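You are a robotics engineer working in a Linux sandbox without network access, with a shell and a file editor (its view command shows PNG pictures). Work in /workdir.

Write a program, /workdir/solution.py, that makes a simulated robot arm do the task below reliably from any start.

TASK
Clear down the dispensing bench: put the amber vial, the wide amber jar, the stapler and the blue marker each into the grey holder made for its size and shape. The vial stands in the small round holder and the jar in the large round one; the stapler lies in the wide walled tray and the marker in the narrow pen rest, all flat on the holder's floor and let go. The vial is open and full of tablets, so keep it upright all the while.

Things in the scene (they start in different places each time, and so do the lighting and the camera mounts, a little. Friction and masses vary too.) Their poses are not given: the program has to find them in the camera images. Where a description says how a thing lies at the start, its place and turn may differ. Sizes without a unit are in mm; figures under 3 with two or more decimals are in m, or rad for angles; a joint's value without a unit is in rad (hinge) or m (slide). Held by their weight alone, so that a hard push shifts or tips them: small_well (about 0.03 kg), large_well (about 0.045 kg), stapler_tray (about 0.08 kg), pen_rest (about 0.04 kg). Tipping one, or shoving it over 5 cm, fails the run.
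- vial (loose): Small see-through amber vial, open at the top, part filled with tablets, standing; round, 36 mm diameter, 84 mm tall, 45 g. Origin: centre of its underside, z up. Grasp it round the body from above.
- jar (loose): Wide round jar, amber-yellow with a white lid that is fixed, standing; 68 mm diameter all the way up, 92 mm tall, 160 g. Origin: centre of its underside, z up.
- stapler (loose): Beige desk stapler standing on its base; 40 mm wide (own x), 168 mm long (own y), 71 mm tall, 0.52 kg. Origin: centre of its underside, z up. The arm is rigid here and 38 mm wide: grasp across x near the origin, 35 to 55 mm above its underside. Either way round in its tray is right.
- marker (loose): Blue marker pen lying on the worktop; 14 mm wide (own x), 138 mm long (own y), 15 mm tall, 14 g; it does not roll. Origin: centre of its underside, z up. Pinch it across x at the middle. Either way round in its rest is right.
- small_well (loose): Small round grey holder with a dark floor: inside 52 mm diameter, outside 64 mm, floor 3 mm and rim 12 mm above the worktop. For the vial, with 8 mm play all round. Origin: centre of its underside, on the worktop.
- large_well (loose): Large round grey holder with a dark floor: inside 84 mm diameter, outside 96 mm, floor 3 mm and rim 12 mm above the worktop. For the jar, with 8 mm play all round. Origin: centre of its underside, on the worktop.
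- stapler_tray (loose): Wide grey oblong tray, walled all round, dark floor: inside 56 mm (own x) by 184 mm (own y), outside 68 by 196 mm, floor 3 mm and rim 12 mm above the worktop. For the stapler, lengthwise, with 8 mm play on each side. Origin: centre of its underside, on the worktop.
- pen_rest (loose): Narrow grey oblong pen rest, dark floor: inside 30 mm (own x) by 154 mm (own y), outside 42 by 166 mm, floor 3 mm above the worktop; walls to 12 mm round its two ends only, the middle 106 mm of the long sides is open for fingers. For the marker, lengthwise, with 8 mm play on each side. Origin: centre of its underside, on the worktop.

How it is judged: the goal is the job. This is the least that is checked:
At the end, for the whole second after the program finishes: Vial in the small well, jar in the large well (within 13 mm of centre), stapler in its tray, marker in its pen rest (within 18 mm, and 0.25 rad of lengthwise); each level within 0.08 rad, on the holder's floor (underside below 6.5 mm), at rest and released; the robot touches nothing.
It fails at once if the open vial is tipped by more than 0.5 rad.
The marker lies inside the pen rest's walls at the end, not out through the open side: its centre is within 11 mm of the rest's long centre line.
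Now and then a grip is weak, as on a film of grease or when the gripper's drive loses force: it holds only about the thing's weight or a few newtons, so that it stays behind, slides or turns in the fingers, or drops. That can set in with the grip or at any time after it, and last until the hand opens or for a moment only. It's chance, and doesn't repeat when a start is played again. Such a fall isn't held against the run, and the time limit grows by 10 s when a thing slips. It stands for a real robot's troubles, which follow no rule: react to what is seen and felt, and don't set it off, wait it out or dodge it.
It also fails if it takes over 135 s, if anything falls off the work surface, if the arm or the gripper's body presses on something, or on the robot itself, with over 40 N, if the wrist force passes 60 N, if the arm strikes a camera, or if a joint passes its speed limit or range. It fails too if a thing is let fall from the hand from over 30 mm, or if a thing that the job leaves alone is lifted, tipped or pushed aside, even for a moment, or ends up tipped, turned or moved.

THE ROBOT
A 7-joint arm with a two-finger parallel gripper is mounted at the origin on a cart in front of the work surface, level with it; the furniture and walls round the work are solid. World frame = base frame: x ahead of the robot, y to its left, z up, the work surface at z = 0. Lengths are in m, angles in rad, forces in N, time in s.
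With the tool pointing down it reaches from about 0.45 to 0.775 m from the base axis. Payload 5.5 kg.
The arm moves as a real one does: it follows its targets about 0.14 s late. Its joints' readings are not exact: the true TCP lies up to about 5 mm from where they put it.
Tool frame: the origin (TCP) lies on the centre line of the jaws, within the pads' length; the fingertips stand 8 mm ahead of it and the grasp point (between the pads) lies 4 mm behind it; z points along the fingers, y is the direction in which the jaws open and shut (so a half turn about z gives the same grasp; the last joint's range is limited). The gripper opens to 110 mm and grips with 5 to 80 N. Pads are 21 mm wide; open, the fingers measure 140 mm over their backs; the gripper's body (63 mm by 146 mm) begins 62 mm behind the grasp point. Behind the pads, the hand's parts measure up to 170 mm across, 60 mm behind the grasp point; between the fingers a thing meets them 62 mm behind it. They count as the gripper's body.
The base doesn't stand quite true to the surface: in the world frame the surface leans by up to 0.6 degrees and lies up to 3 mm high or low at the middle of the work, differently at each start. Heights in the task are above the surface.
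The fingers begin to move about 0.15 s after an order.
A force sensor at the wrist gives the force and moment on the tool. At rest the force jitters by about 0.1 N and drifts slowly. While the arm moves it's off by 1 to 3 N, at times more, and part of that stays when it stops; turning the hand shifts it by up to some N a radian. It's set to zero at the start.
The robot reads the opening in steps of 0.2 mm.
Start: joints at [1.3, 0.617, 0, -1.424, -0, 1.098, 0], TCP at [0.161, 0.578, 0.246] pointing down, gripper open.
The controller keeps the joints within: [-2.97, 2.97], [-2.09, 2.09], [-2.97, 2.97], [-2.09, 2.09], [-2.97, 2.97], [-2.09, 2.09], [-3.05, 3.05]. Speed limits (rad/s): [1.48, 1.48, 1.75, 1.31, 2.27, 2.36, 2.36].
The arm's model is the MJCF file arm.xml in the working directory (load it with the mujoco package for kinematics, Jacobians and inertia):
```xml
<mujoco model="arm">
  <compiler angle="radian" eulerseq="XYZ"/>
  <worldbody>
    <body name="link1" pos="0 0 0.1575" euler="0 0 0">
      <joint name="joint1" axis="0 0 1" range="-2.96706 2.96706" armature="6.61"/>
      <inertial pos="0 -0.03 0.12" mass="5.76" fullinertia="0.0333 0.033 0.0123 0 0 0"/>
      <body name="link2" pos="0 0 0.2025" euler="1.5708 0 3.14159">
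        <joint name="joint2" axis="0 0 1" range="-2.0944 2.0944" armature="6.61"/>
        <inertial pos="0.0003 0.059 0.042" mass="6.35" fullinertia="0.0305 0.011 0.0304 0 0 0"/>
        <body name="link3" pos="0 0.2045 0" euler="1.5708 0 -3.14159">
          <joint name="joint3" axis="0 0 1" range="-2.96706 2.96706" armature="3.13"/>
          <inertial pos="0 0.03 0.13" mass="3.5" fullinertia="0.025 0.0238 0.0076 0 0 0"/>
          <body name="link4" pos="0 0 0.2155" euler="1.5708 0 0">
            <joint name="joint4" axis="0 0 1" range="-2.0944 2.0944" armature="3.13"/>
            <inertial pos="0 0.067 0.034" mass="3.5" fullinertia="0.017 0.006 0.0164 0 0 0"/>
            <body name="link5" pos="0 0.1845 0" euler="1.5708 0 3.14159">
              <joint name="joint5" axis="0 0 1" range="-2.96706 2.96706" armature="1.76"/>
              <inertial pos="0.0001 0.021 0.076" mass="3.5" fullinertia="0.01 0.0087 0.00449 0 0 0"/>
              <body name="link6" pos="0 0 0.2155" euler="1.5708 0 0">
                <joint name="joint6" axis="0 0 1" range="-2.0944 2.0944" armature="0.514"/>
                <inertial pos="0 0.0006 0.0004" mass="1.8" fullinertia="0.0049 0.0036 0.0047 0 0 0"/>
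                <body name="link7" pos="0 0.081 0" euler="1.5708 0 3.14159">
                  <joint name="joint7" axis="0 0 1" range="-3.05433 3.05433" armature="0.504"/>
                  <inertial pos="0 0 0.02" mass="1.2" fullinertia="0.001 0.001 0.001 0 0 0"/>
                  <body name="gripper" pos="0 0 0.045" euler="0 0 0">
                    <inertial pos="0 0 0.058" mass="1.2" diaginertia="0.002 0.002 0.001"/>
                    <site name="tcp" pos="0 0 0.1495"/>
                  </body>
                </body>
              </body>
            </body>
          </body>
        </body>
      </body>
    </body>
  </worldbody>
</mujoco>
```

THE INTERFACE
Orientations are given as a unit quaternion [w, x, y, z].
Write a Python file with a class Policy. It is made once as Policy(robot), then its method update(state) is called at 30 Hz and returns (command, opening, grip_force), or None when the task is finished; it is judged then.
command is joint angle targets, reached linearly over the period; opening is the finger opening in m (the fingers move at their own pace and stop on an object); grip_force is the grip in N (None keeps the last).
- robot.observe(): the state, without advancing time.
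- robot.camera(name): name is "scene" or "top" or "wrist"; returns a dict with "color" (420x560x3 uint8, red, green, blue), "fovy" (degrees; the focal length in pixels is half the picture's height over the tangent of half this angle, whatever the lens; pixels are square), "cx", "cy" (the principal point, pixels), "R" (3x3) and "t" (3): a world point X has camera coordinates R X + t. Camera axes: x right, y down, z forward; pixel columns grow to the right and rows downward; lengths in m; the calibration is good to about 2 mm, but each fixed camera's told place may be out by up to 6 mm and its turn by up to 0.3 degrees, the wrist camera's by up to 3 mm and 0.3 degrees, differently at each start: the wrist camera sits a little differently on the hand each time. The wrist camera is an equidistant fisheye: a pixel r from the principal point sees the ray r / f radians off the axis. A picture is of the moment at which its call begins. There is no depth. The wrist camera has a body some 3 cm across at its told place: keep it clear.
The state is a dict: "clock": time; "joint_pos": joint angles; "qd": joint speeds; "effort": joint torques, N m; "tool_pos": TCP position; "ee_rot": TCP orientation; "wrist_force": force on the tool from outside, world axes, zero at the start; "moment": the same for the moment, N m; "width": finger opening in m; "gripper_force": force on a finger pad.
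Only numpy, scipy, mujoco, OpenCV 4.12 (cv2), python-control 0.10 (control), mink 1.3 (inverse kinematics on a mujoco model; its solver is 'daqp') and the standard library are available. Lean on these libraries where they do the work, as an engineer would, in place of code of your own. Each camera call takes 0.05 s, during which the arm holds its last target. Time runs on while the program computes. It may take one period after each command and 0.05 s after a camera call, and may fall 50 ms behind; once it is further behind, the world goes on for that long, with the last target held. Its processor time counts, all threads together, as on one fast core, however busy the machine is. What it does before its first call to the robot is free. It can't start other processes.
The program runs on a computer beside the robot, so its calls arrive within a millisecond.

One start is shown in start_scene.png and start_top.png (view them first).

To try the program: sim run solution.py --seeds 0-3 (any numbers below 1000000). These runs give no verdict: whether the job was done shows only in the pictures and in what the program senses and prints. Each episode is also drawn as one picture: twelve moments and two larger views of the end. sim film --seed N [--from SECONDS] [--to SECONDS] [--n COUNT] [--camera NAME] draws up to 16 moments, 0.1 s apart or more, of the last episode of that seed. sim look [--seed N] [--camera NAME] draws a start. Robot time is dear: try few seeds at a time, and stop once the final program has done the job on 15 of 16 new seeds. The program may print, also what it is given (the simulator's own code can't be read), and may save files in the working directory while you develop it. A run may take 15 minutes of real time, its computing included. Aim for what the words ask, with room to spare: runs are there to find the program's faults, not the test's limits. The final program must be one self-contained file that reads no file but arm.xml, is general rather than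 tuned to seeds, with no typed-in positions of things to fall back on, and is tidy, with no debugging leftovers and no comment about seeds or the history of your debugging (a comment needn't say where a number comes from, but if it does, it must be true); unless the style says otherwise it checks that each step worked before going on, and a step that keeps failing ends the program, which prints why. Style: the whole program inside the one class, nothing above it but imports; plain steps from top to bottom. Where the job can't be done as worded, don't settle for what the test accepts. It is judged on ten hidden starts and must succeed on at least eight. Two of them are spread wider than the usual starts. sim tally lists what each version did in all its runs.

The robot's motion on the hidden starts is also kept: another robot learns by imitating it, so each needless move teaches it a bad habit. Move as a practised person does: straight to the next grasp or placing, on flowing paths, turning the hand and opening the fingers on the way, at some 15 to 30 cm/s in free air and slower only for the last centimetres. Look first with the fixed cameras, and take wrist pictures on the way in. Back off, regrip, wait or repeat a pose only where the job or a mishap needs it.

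```bash
cd /workdir; ls -la; sim --help; sim run --help; sim look --help; sim film --help; nproc
```

View /workdir/start_scene.png

View /workdir/start_top.png

```text
total 696
drwxr-xr-x  3 agent agent   4096 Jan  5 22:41 .
drwxr-xr-x 23 root  root    4096 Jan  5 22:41 ..
-rw-r--r--  1 agent agent   2241 Jan  1  1970 arm.xml
drwxr-xr-x  2 agent agent   4096 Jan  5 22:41 pics
-rw-r--r--  1 agent agent 322149 Jan  1  1970 start_scene.png
-rw-r--r--  1 agent agent 371888 Jan  1  1970 start_top.png
usage: sim [-h] {run,look,film,tally} ...

positional arguments:
  {run,look,film,tally}

options:
  -h, --help            show this help message and exit
usage: sim run [-h] [--seeds SEEDS] [--film] program

positional arguments:
  program

options:
  -h, --help     show this help message and exit
  --seeds SEEDS
  --film
usage: sim look [-h] [--seed SEED] [--camera CAMERA]

options:
  -h, --help       show this help message and exit
  --seed SEED
  --camera CAMERA
usage: sim film [-h] [--seed SEED] [--from START] [--to STOP] [--n N]
                [--camera CAMERA]

options:
  -h, --help       show this help message and exit
  --seed SEED
  --from START
  --to STOP
  --n N
  --camera CAMERA
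4
```

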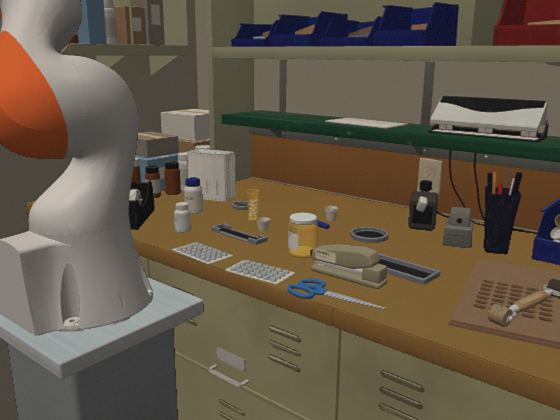

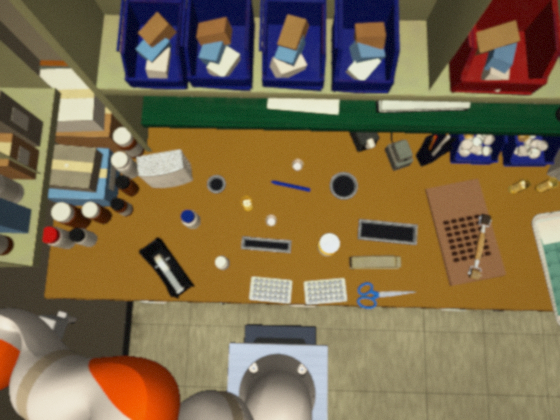

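```bash
cd /workdir; for s in 0 1 2 3; do sim look --seed $s --camera top; done; sim look --seed 1 --camera wrist; sim look --seed 1; ls pics; sim tally; python -c "import cv2,mujoco,mink,scipy;print(mujoco.__version__, scipy.__version__)"
```

```text
picture: /workdir/pics/look_1.png
picture: /workdir/pics/look_2.png
picture: /workdir/pics/look_3.png
picture: /workdir/pics/look_4.png
picture: /workdir/pics/look_5.png
picture: /workdir/pics/look_6.png
look_1.png
look_2.png
look_3.png
look_4.png
look_5.png
look_6.png
no runs yet
3.10.0 1.16.1
```

```bash
cd /workdir; python -c "
import cv2,numpy as np
I=[cv2.imread(f'pics/look_{i}.png') for i in range(1,7)]
print([i.shape for i in I])
cv2.imwrite('/tmp/m.png',np.vstack([np.hstack(I[0:2]),np.hstack(I[2:4]),np.hstack(I[4:6])]))"
```

View /tmp/m.png

```text
[(420, 560, 3), (420, 560, 3), (420, 560, 3), (420, 560, 3), (420, 560, 3), (420, 560, 3)]
```

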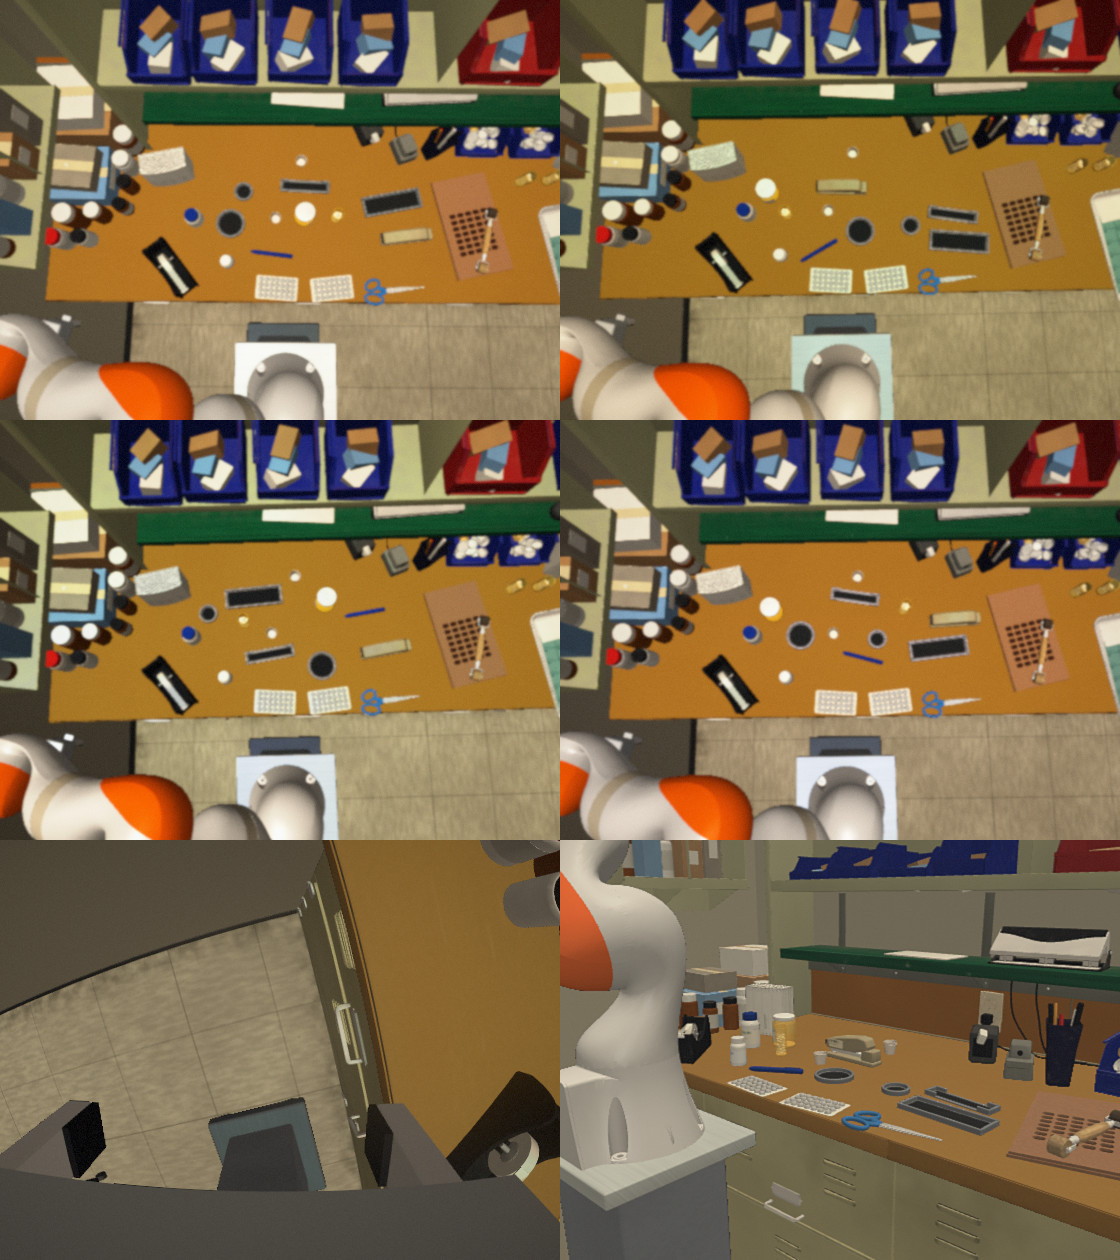

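```bash
cd /workdir; mkdir -p dev/d0; cat > dev/probe0.py <<'E'
import numpy as np, pickle, time, os
class Policy:
    def __init__(s, robot):
        s.r=robot
    def update(s, st):
        d={n:s.r.camera(n) for n in ('top','scene','wrist')}
        d['top2']=s.r.camera('top')
        d['st']=st
        k='%.5f'%d['top']['t'][0]
        pickle.dump(d,open(f'dev/d0/{k}.pkl','wb'))
        print(k)
        for n in ('top','scene','wrist'):
            c=d[n]; print(n,c['fovy'],c['cx'],c['cy'],np.round(-np.array(c['R']).T@c['t'],3),np.round(c['R'],3).tolist())
        print(st)
        return None
E
time sim run dev/probe0.py --seeds 0-3; ls dev/d0 pics
```

```text
seed 0: ran (1.5 s)
  peaks (forces smoothed over 0.04 s; joint_speed as a share of its limit): {'wrist_N': 0.03, 'joint_speed': 0.0}
  printed:
    0.01731
    top 50.18088534368933 280.05213439498687 214.31526181349489 [0.294 0.013 1.483] [[0.003, -1.0, -0.003], [-0.983, -0.002, -0.182], [0.182, 0.004, -0.983]]
    scene 41.551258967901546 270.72576708975623 211.589329435441 [-0.498 -0.91   0.416] [[0.646, -0.762, -0.036], [-0.225, -0.145, -0.964], [0.729, 0.631, -0.265]]
    wrist 57.3294561879464 281.0305198736172 215.87406826458704 [0.196 0.636 0.375] [[0.964, -0.268, 0.0], [-0.259, -0.931, 0.256], [-0.068, -0.247, -0.967]]
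    {'clock': 0.0, 'joint_pos': array([ 1.29999790e+00,  6.17298922e-01,  3.98406796e-06, -1.42439877e+00,
           -1.47902322e-07,  1.09829391e+00,  3.98725484e-06]), 'qd': array([-3.20544068e-03, -1.33975530e-03, -2.23226356e-03,  6.31399991e-05,
            1.43901605e-03,  5.73336496e-03,  3.72076772e-04]), 'effort': array([-1.20134090e-01, -6.02411813e+01, -5.80307307e-01,  2.47406986e+01,
           -6.53874582e-01, -1.24505692e-02,  1.01508335e-02]), 'tool_pos': array([0.16050257, 0.57815013, 0.24551132]), 'ee_rot': array([ 6.36623641e-04, -6.05185108e-01,  7.96084382e-01,  4.85332339e-04]), 'wrist_force': array([0., 0., 0.]), 'moment': array([-0.00251195, -0.00162482, -0.00377837]), 'gripper_force': 0.0, 'width': 0.11055}
seed 1: ran (1.5 s)
  peaks (forces smoothed over 0.04 s; joint_speed as a share of its limit): {'wrist_N': 0.04, 'joint_speed': 0.0}
  printed:
    0.01246
    top 50.18088534368933 280.05213439498687 214.31526181349489 [0.306 0.011 1.477] [[-0.019, -1.0, 0.003], [-0.988, 0.018, -0.153], [0.152, -0.006, -0.988]]
    scene 41.551258967901546 270.72576708975623 211.589329435441 [-0.479 -0.889  0.43 ] [[0.65, -0.76, -0.009], [-0.215, -0.173, -0.961], [0.728, 0.627, -0.276]]
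    wrist 57.3294561879464 281.0305198736172 215.87406826458704 [0.196 0.636 0.375] [[0.964, -0.268, 0.0], [-0.259, -0.931, 0.256], [-0.068, -0.247, -0.967]]
    {'clock': 0.0, 'joint_pos': array([ 1.30000046e+00,  6.17301319e-01,  5.16333878e-07, -1.42440134e+00,
            6.67194966e-07,  1.09830077e+00, -1.12484306e-06]), 'qd': array([-2.73022805e-03, -7.78384712e-05,  3.20065536e-03,  2.63021003e-03,
            1.75942650e-03,  2.56927014e-03,  1.26773587e-03]), 'effort': array([-4.91225632e-01, -5.99523851e+01, -7.51354852e-01,  2.48802544e+01,
           -6.65378192e-01, -3.55732875e-02,  9.96267874e-03]), 'tool_pos': array([0.16050186, 0.57814687, 0.24550896]), 'ee_rot': array([ 6.32307333e-04, -6.05186893e-01,  7.96083031e-01,  4.81243697e-04]), 'wrist_force': array([0., 0., 0.]), 'moment': array([ 0.00372853, -0.00853072,  0.0025239 ]), 'gripper_force': 0.0, 'width': 0.11055}
seed 2: ran (1.5 s)
  peaks (forces smoothed over 0.04 s; joint_speed as a share of its limit): {'wrist_N': 0.05, 'joint_speed': 0.0}
  printed:
    0.02316
    top 50.18088534368933 280.05213439498687 214.31526181349489 [ 0.278 -0.007  1.503] [[-0.029, -0.999, -0.015], [-0.983, 0.031, -0.18], [0.18, 0.009, -0.984]]
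    scene 41.551258967901546 270.72576708975623 211.589329435441 [-0.504 -0.911  0.418] [[0.652, -0.758, -0.001], [-0.204, -0.175, -0.963], [0.73, 0.628, -0.269]]
    wrist 57.3294561879464 281.0305198736172 215.87406826458704 [0.196 0.636 0.375] [[0.964, -0.268, 0.0], [-0.259, -0.931, 0.256], [-0.068, -0.247, -0.967]]
    {'clock': 0.0, 'joint_pos': array([ 1.30000389e+00,  6.17301401e-01,  2.06400708e-06, -1.42439916e+00,
           -2.15686444e-06,  1.09830294e+00,  6.60629158e-07]), 'qd': array([ 0.00196557,  0.00104897,  0.00164527, -0.00239781,  0.0017241 ,
            0.00105212,  0.00023932]), 'effort': array([-3.10378673e-02, -6.03017276e+01, -5.48921445e-01,  2.47098962e+01,
           -6.45599398e-01, -5.19827298e-03, -1.77811986e-03]), 'tool_pos': array([0.16049982, 0.57814784, 0.24550969]), 'ee_rot': array([ 6.32768248e-04, -6.05188561e-01,  7.96081764e-01,  4.80579954e-04]), 'wrist_force': array([0., 0., 0.]), 'moment': array([ 0.00093902,  0.00489892, -0.00266814]), 'gripper_force': 0.0, 'width': 0.11055}
seed 3: ran (1.5 s)
  peaks (forces smoothed over 0.04 s; joint_speed as a share of its limit): {'wrist_N': 0.03, 'joint_speed': 0.0}
  printed:
    0.01257
    top 50.18088534368933 280.05213439498687 214.31526181349489 [ 0.281 -0.002  1.494] [[-0.012, -1.0, -0.007], [-0.984, 0.013, -0.177], [0.177, 0.005, -0.984]]
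    scene 41.551258967901546 270.72576708975623 211.589329435441 [-0.498 -0.898  0.416] [[0.666, -0.745, 0.03], [-0.175, -0.196, -0.965], [0.725, 0.638, -0.261]]
    wrist 57.3294561879464 281.0305198736172 215.87406826458704 [0.196 0.636 0.375] [[0.964, -0.268, 0.0], [-0.259, -0.931, 0.256], [-0.068, -0.247, -0.967]]
    {'clock': 0.0, 'joint_pos': array([ 1.30000142e+00,  6.17300952e-01, -4.71533701e-07, -1.42439933e+00,
            4.07680034e-06,  1.09829942e+00,  1.33340295e-06]), 'qd': array([ 2.80196902e-04,  1.48973011e-03, -5.17036434e-04, -1.74441720e-03,
            2.16778156e-04, -1.68032615e-03,  4.64931134e-05]), 'effort': array([ 5.18937527e-01, -6.02358930e+01, -2.78165856e-01,  2.47278293e+01,
           -6.19674168e-01, -4.84582478e-03,  1.22384832e-02]), 'tool_pos': array([0.16050139, 0.57814838, 0.2455099 ]), 'ee_rot': array([ 6.33042366e-04, -6.05185356e-01,  7.96084198e-01,  4.83352264e-04]), 'wrist_force': array([0., 0., 0.]), 'moment': array([-0.0024815 , -0.00344974, -0.00527525]), 'gripper_force': 0.0, 'width': 0.11055}
4 run
dev/d0:
0.01246.pkl
0.01257.pkl
0.01731.pkl
0.02316.pkl

pics:
look_1.png
look_2.png
look_3.png
look_4.png
look_5.png
look_6.png

real	0m4.979s
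user	0m0.047s
sys	0m0.024s
```

```bash
cd /workdir; cat > dev/ortho.py <<'E'
import numpy as np,cv2,pickle,glob
def proj(c,P):
    X=P@np.array(c['R']).T+c['t']; f=210/np.tan(np.radians(c['fovy'])/2)
    return np.stack([c['cx']+f*X[...,0]/X[...,2],c['cy']+f*X[...,1]/X[...,2]],-1)
out=[]
for k in ['0.01731','0.01246','0.02316']:
    d=pickle.load(open(f'dev/d0/{k}.pkl','rb'));c=d['top']
    xs=np.arange(0.95,0.35,-0.001);ys=np.arange(0.6,-0.6,-0.001)
    P=np.stack([*np.meshgrid(xs,ys,indexing='ij'),np.zeros((len(xs),len(ys)))],-1)
    uv=proj(c,P).astype('f4')
    o=cv2.remap(c['color'][...,::-1].copy(),uv,None,cv2.INTER_CUBIC)
    for x in np.arange(.4,.95,.1): cv2.putText(o,'%.1f-'%x,(0,int((.95-x)*1000)+4),0,.4,(255,255,255))
    for y in np.arange(-.5,.55,.1): cv2.putText(o,'|%.1f'%y,(int((.6-y)*1000),12),0,.4,(255,255,255))
    out.append(o)
cv2.imwrite('/tmp/m.png',np.vstack(out))
print(np.std(d['top']['color'].astype(float)-d['top2']['color'])/1.41)
E
python dev/ortho.py; for s in $(seq 10 25); do sim look --seed $s --camera top >/dev/null; done; python -c "
import cv2,numpy as np
I=[cv2.resize(cv2.imread(f'pics/look_{i}.png')[110:320,120:480],None,fx=1.3,fy=1.3,interpolation=cv2.INTER_CUBIC) for i in range(7,23)]
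cv2.imwrite('/tmp/m2.png',np.vstack([np.hstack(I[i:i+4]) for i in range(0,16,4)]))"
```

View /tmp/m.png

View /tmp/m2.png

```text
2.030921154121567
```

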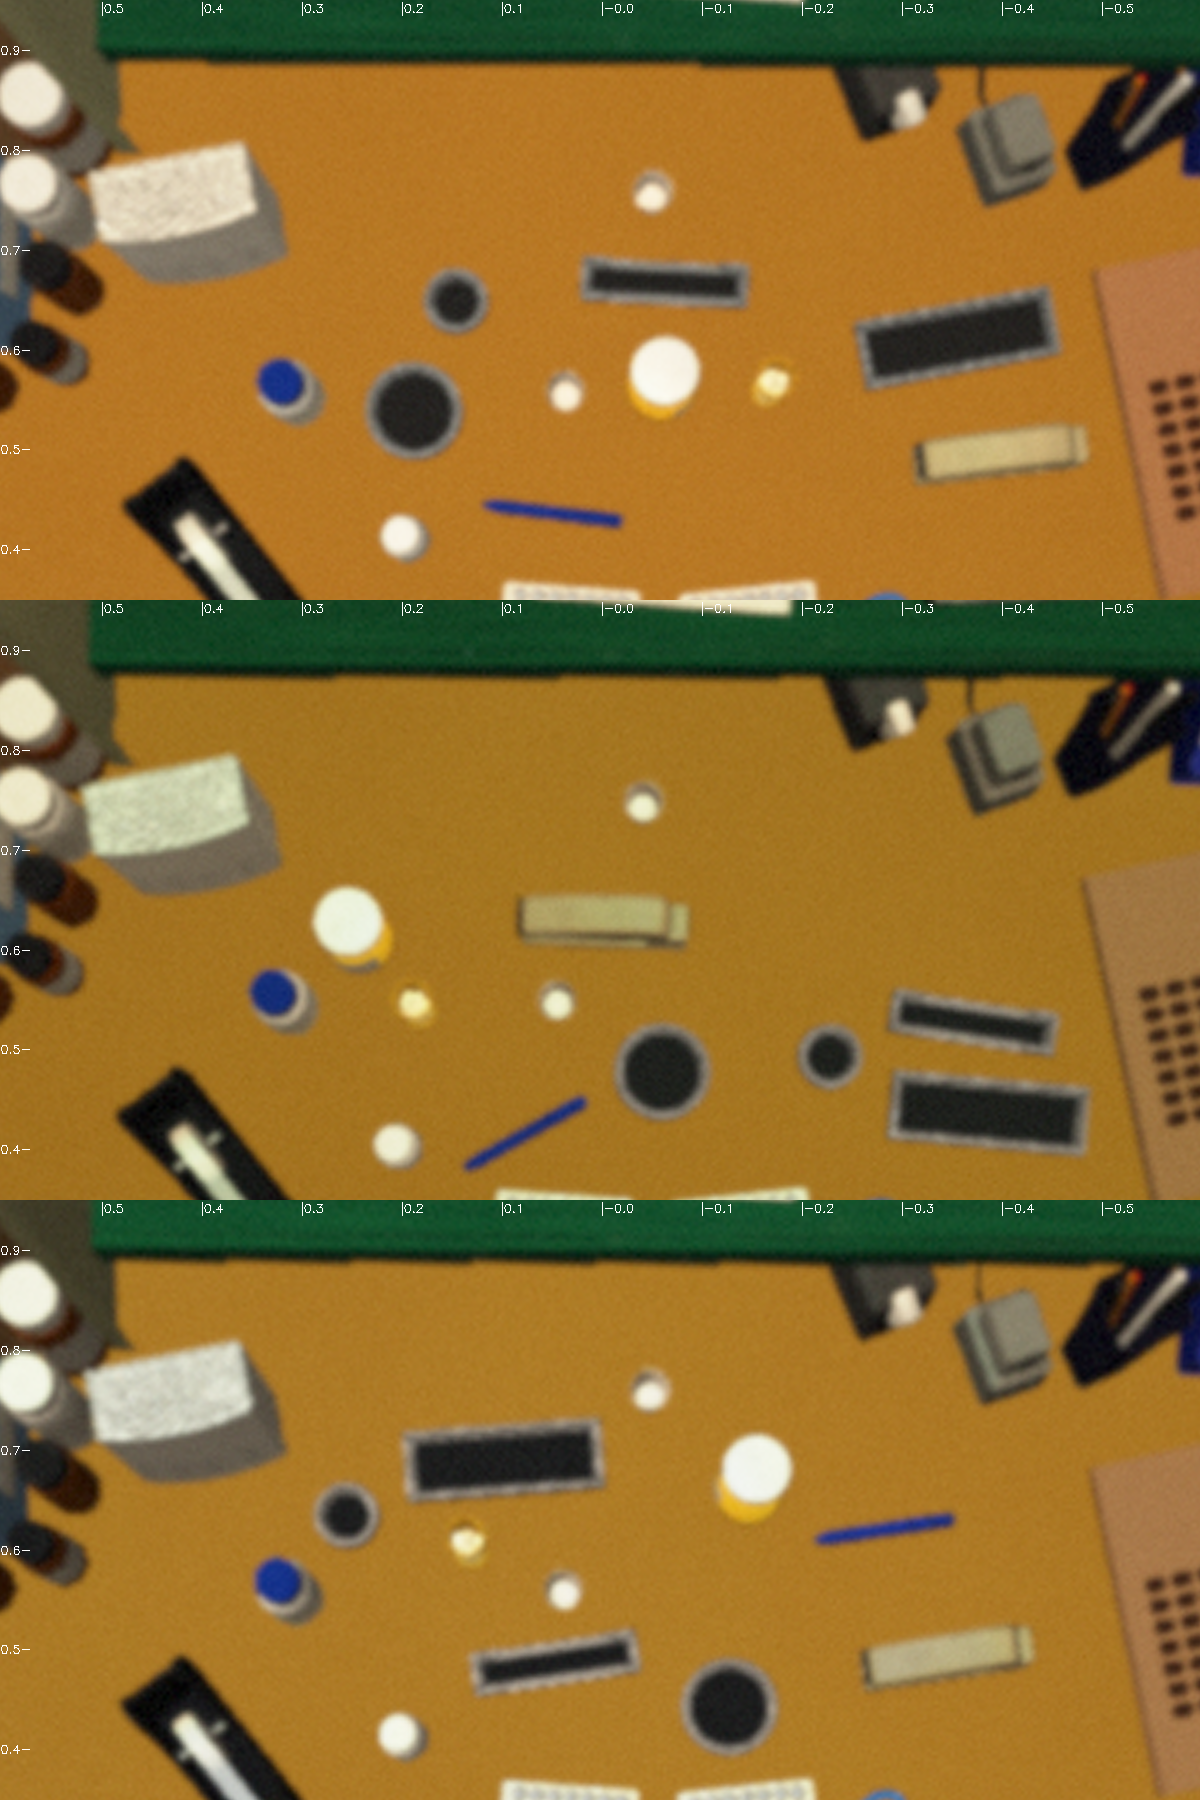

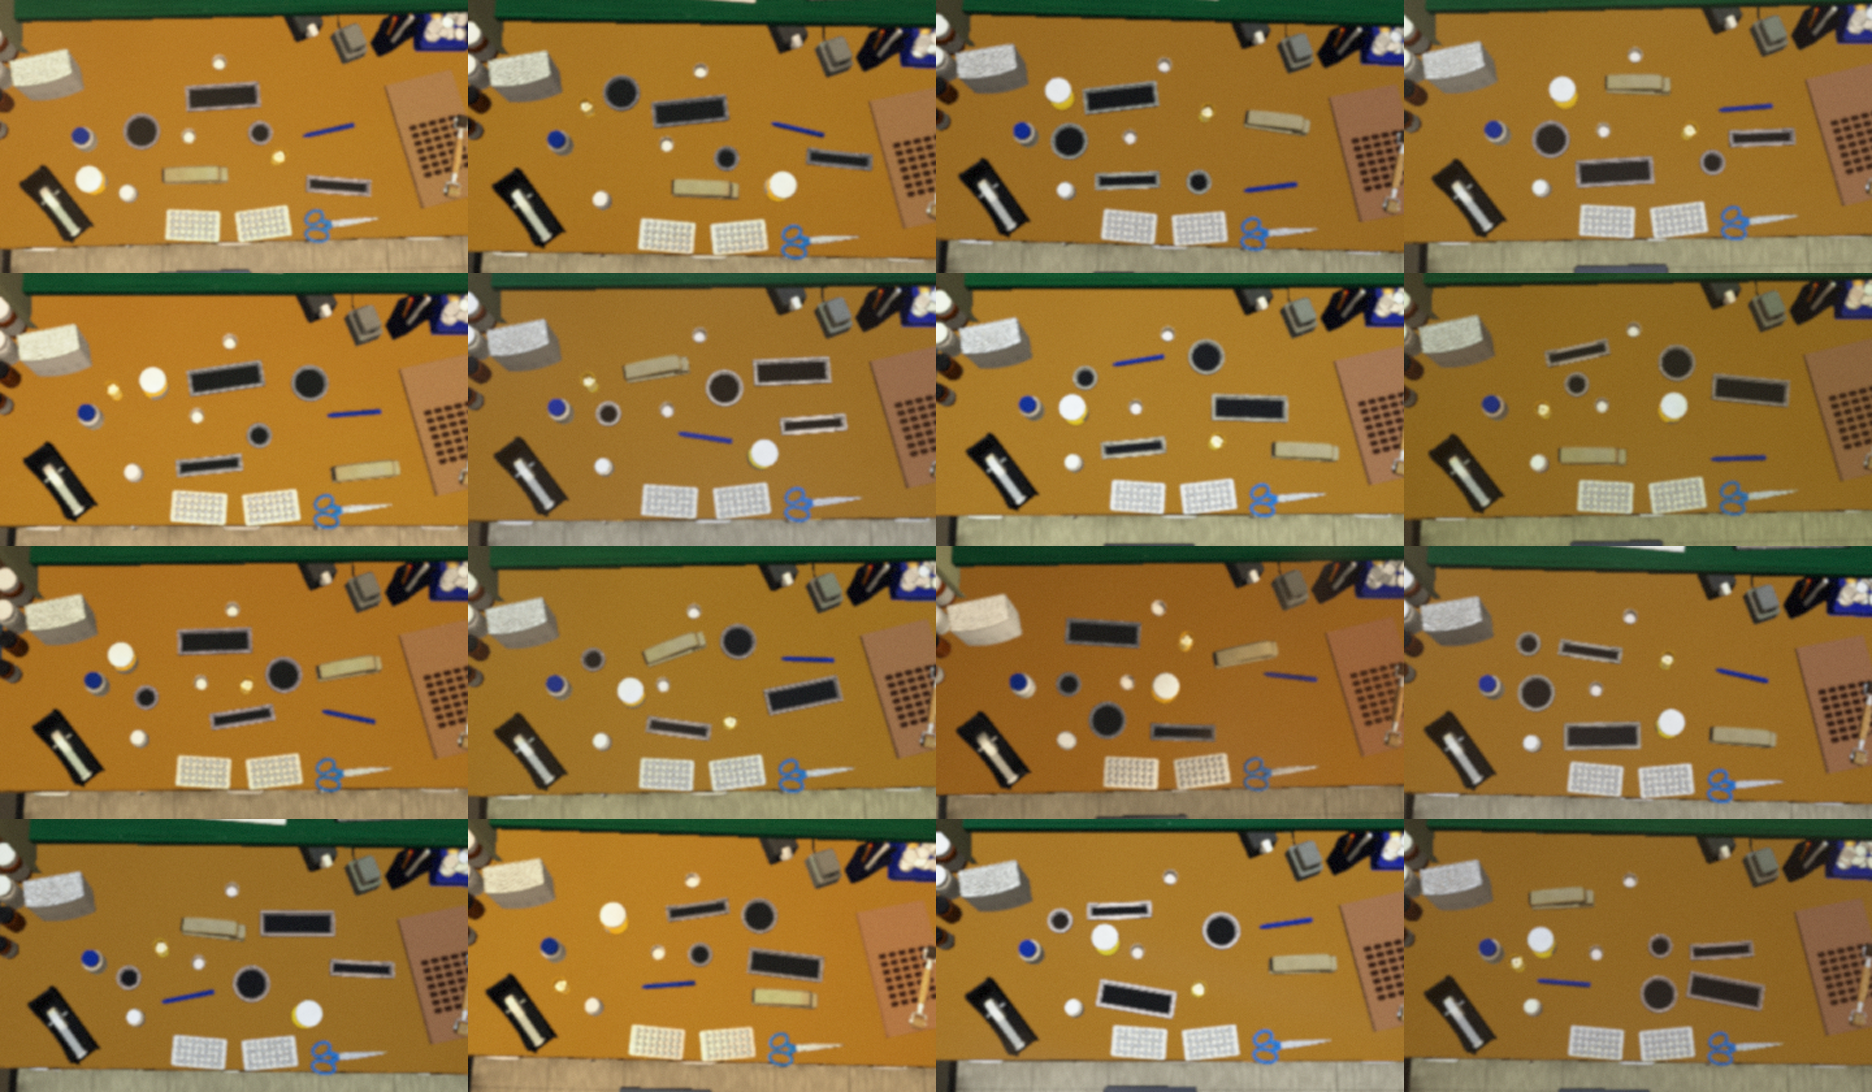

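```bash
cd /workdir; mkdir -p dev/looks; for s in $(seq 10 109); do p=$(sim look --seed $s --camera top | awk '{print $2}'); mv $p dev/looks/$s.png; done; ls dev/looks | wc -l
cat > dev/tri.py <<'E'
import numpy as np,cv2,pickle
d=pickle.load(open('dev/d0/0.01731.pkl','rb'))
cv2.imwrite('/tmp/m.png',cv2.resize(d['scene']['color'][...,::-1],None,fx=3,fy=3,interpolation=cv2.INTER_CUBIC))
E
python dev/tri.py
```

View /tmp/m.png

```text
100
```

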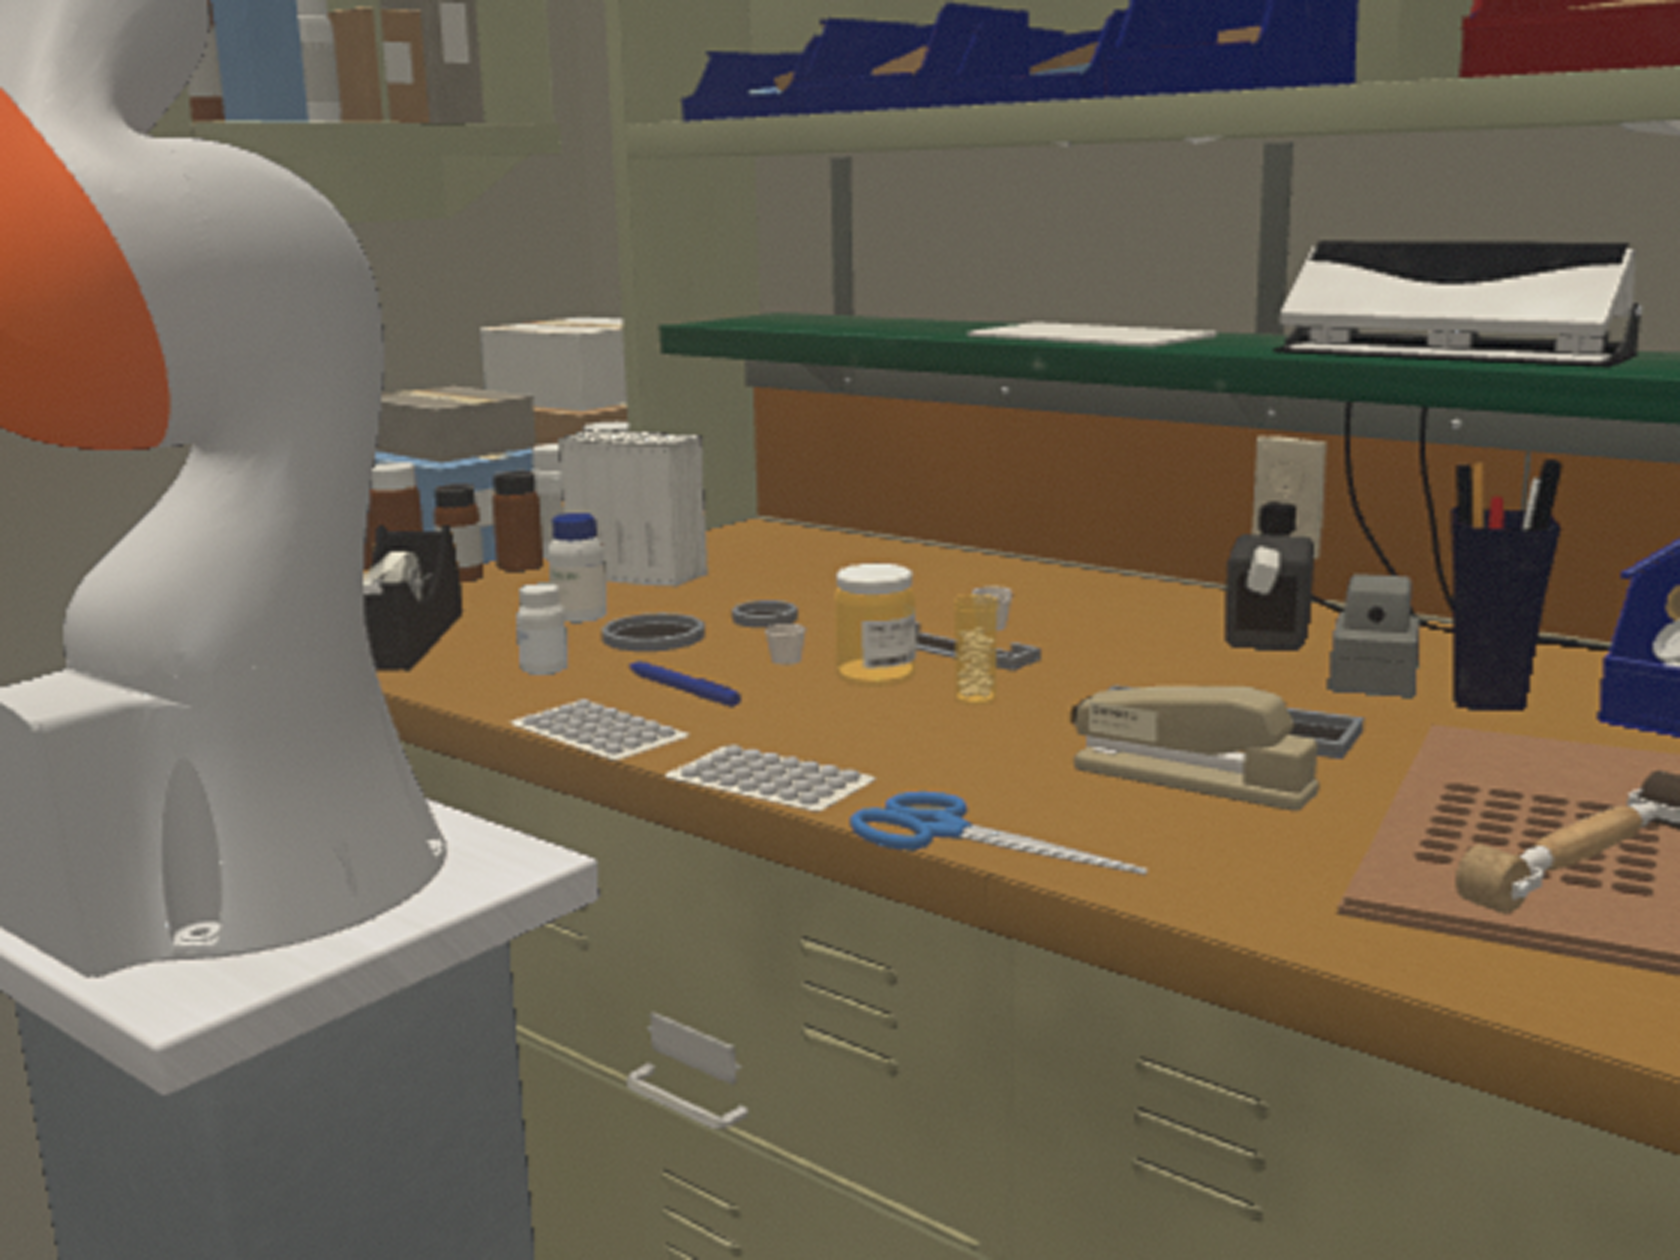

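```bash
cd /workdir; cat > dev/tri.py <<'E'
import numpy as np,cv2,pickle
d=pickle.load(open('dev/d0/0.01731.pkl','rb'))
def ray(c,u,v):
    f=210/np.tan(np.radians(c['fovy'])/2);R=np.array(c['R'])
    return -R.T@c['t'],R.T@np.array([(u-c['cx'])/f,(v-c['cy'])/f,1])
for n,a,b in [('green',(662,327),(143,123)),('upper',(630,128),(100,84)),('bluecap',(574,518),(191,215)),('white',(540,590),(226,261)),('box',(632,438),(163,162)),('cup',(785,628),(275.5,217)),('tape',(440,532),(160,238)),('glue',(1278,508),(368,125)),('stamp',(1380,578),(405,145))]:
    o1,d1=ray(d['scene'],a[0]/3,a[1]/3);o2,d2=ray(d['top'],*b)
    s=np.linalg.lstsq(np.c_[d1,-d2],o2-o1,rcond=None)[0];print(n,(o1+s[0]*d1).round(3),(o2+s[1]*d2).round(3))
E
python dev/tri.py
cat > dev/probe1.py <<'E'
import numpy as np, pickle, mujoco, mink
class Policy:
    def __init__(s, robot):
        s.r=robot; s.m=mujoco.MjModel.from_xml_path('arm.xml'); s.c=mink.Configuration(s.m)
        s.t=mink.FrameTask('tcp','site',1.,.3); s.p=mink.PostureTask(s.m,[0,0,.05,0,0,0,0]); s.p.set_target(np.zeros(7))
        s.g=s.run(); s.o=.11; s.L=[];s.log=[]
    def ik(s,p):
        c,n=np.cos(p[3]),np.sin(p[3])
        s.t.set_target(mink.SE3.from_rotation_and_translation(mink.SO3.from_matrix(np.array([[c,n,0],[n,-c,0],[0,0,-1.]])),p[:3]))
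        for _ in range(3): s.c.integrate_inplace(mink.solve_ik(s.c,[s.t,s.p],1.,'daqp',1e-6),1.)
        s.cur=p
        return s.c.q.copy()
    def go(s,p):
        a=s.cur.copy();p=np.array(p);n=int(30*max(.6,np.linalg.norm((p-a)[:3])/.2,abs(p[3]-a[3])/.8))
        for i in range(n):
            u=(i+1)/n; yield s.ik(a+(p-a)*(3*u*u-2*u**3))
    def snap(s,n): s.L.append((n,s.r.observe(),s.r.camera('wrist')))
    def run(s):
        s.c.update(s.st['joint_pos']); s.cur=np.r_[s.st['tool_pos'],1.3-np.pi]
        Y=-np.pi/2
        yield from s.go([.45,.3,.22,Y])
        for n,x,y,lo in [('large',.54,.187,.14),('marker',.435,.05,.08),('jar',.56,-.057,.13),('rest',.667,-.062,.13),('vial',.557,-.165,.12),('stapler',.49,-.385,.11),('tray',.61,-.355,.11)]:
            yield from s.go([x,y,.19,Y]); s.snap(n)
            if n=='stapler': s.o=.07
            if n=='tray': s.o=.036
            yield from s.go([x,y,lo,Y])
            for _ in range(9): yield s.c.q.copy()
            s.snap(n)
        pickle.dump((s.L,s.log),open('dev/p1.pkl','wb'))
    def update(s, st):
        s.st=st; q=next(s.g,None); s.log.append((st,s.cur))
        return None if q is None else (q,s.o,20)
E
sim run dev/probe1.py --seeds 0; python -c "
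import cv2,numpy as np,pickle
L,_=pickle.load(open('dev/p1.pkl','rb'))
I=[l[2]['color'][...,::-1] for l in L]+[np.zeros((420,560,3),'u1')]
cv2.imwrite('/tmp/m.png',np.vstack([np.hstack(I[i:i+3]) for i in range(0,15,3)]))"
```

View /tmp/m.png

```text
green [0.793 0.406 0.265] [0.786 0.412 0.264]
upper [0.805 0.45  0.475] [0.801 0.454 0.474]
bluecap [0.549 0.294 0.107] [0.547 0.296 0.107]
white [0.409 0.185 0.08 ] [0.406 0.187 0.08 ]
box [0.707 0.375 0.157] [0.703 0.379 0.157]
cup [0.555 0.032 0.034] [0.554 0.034 0.034]
tape [0.467 0.398 0.097] [0.475 0.392 0.096]
glue [ 0.854 -0.286  0.122] [ 0.842 -0.264  0.113]
stamp [ 0.793 -0.404  0.086] [ 0.786 -0.39   0.079]
seed 0: ran (16.2 s)
  peaks (forces smoothed over 0.04 s; joint_speed as a share of its limit): {'wrist_N': 2.99, 'joint_speed': 0.77}
seed 0 drawn, picture: /workdir/pics/film_5_0.png
1 run
```

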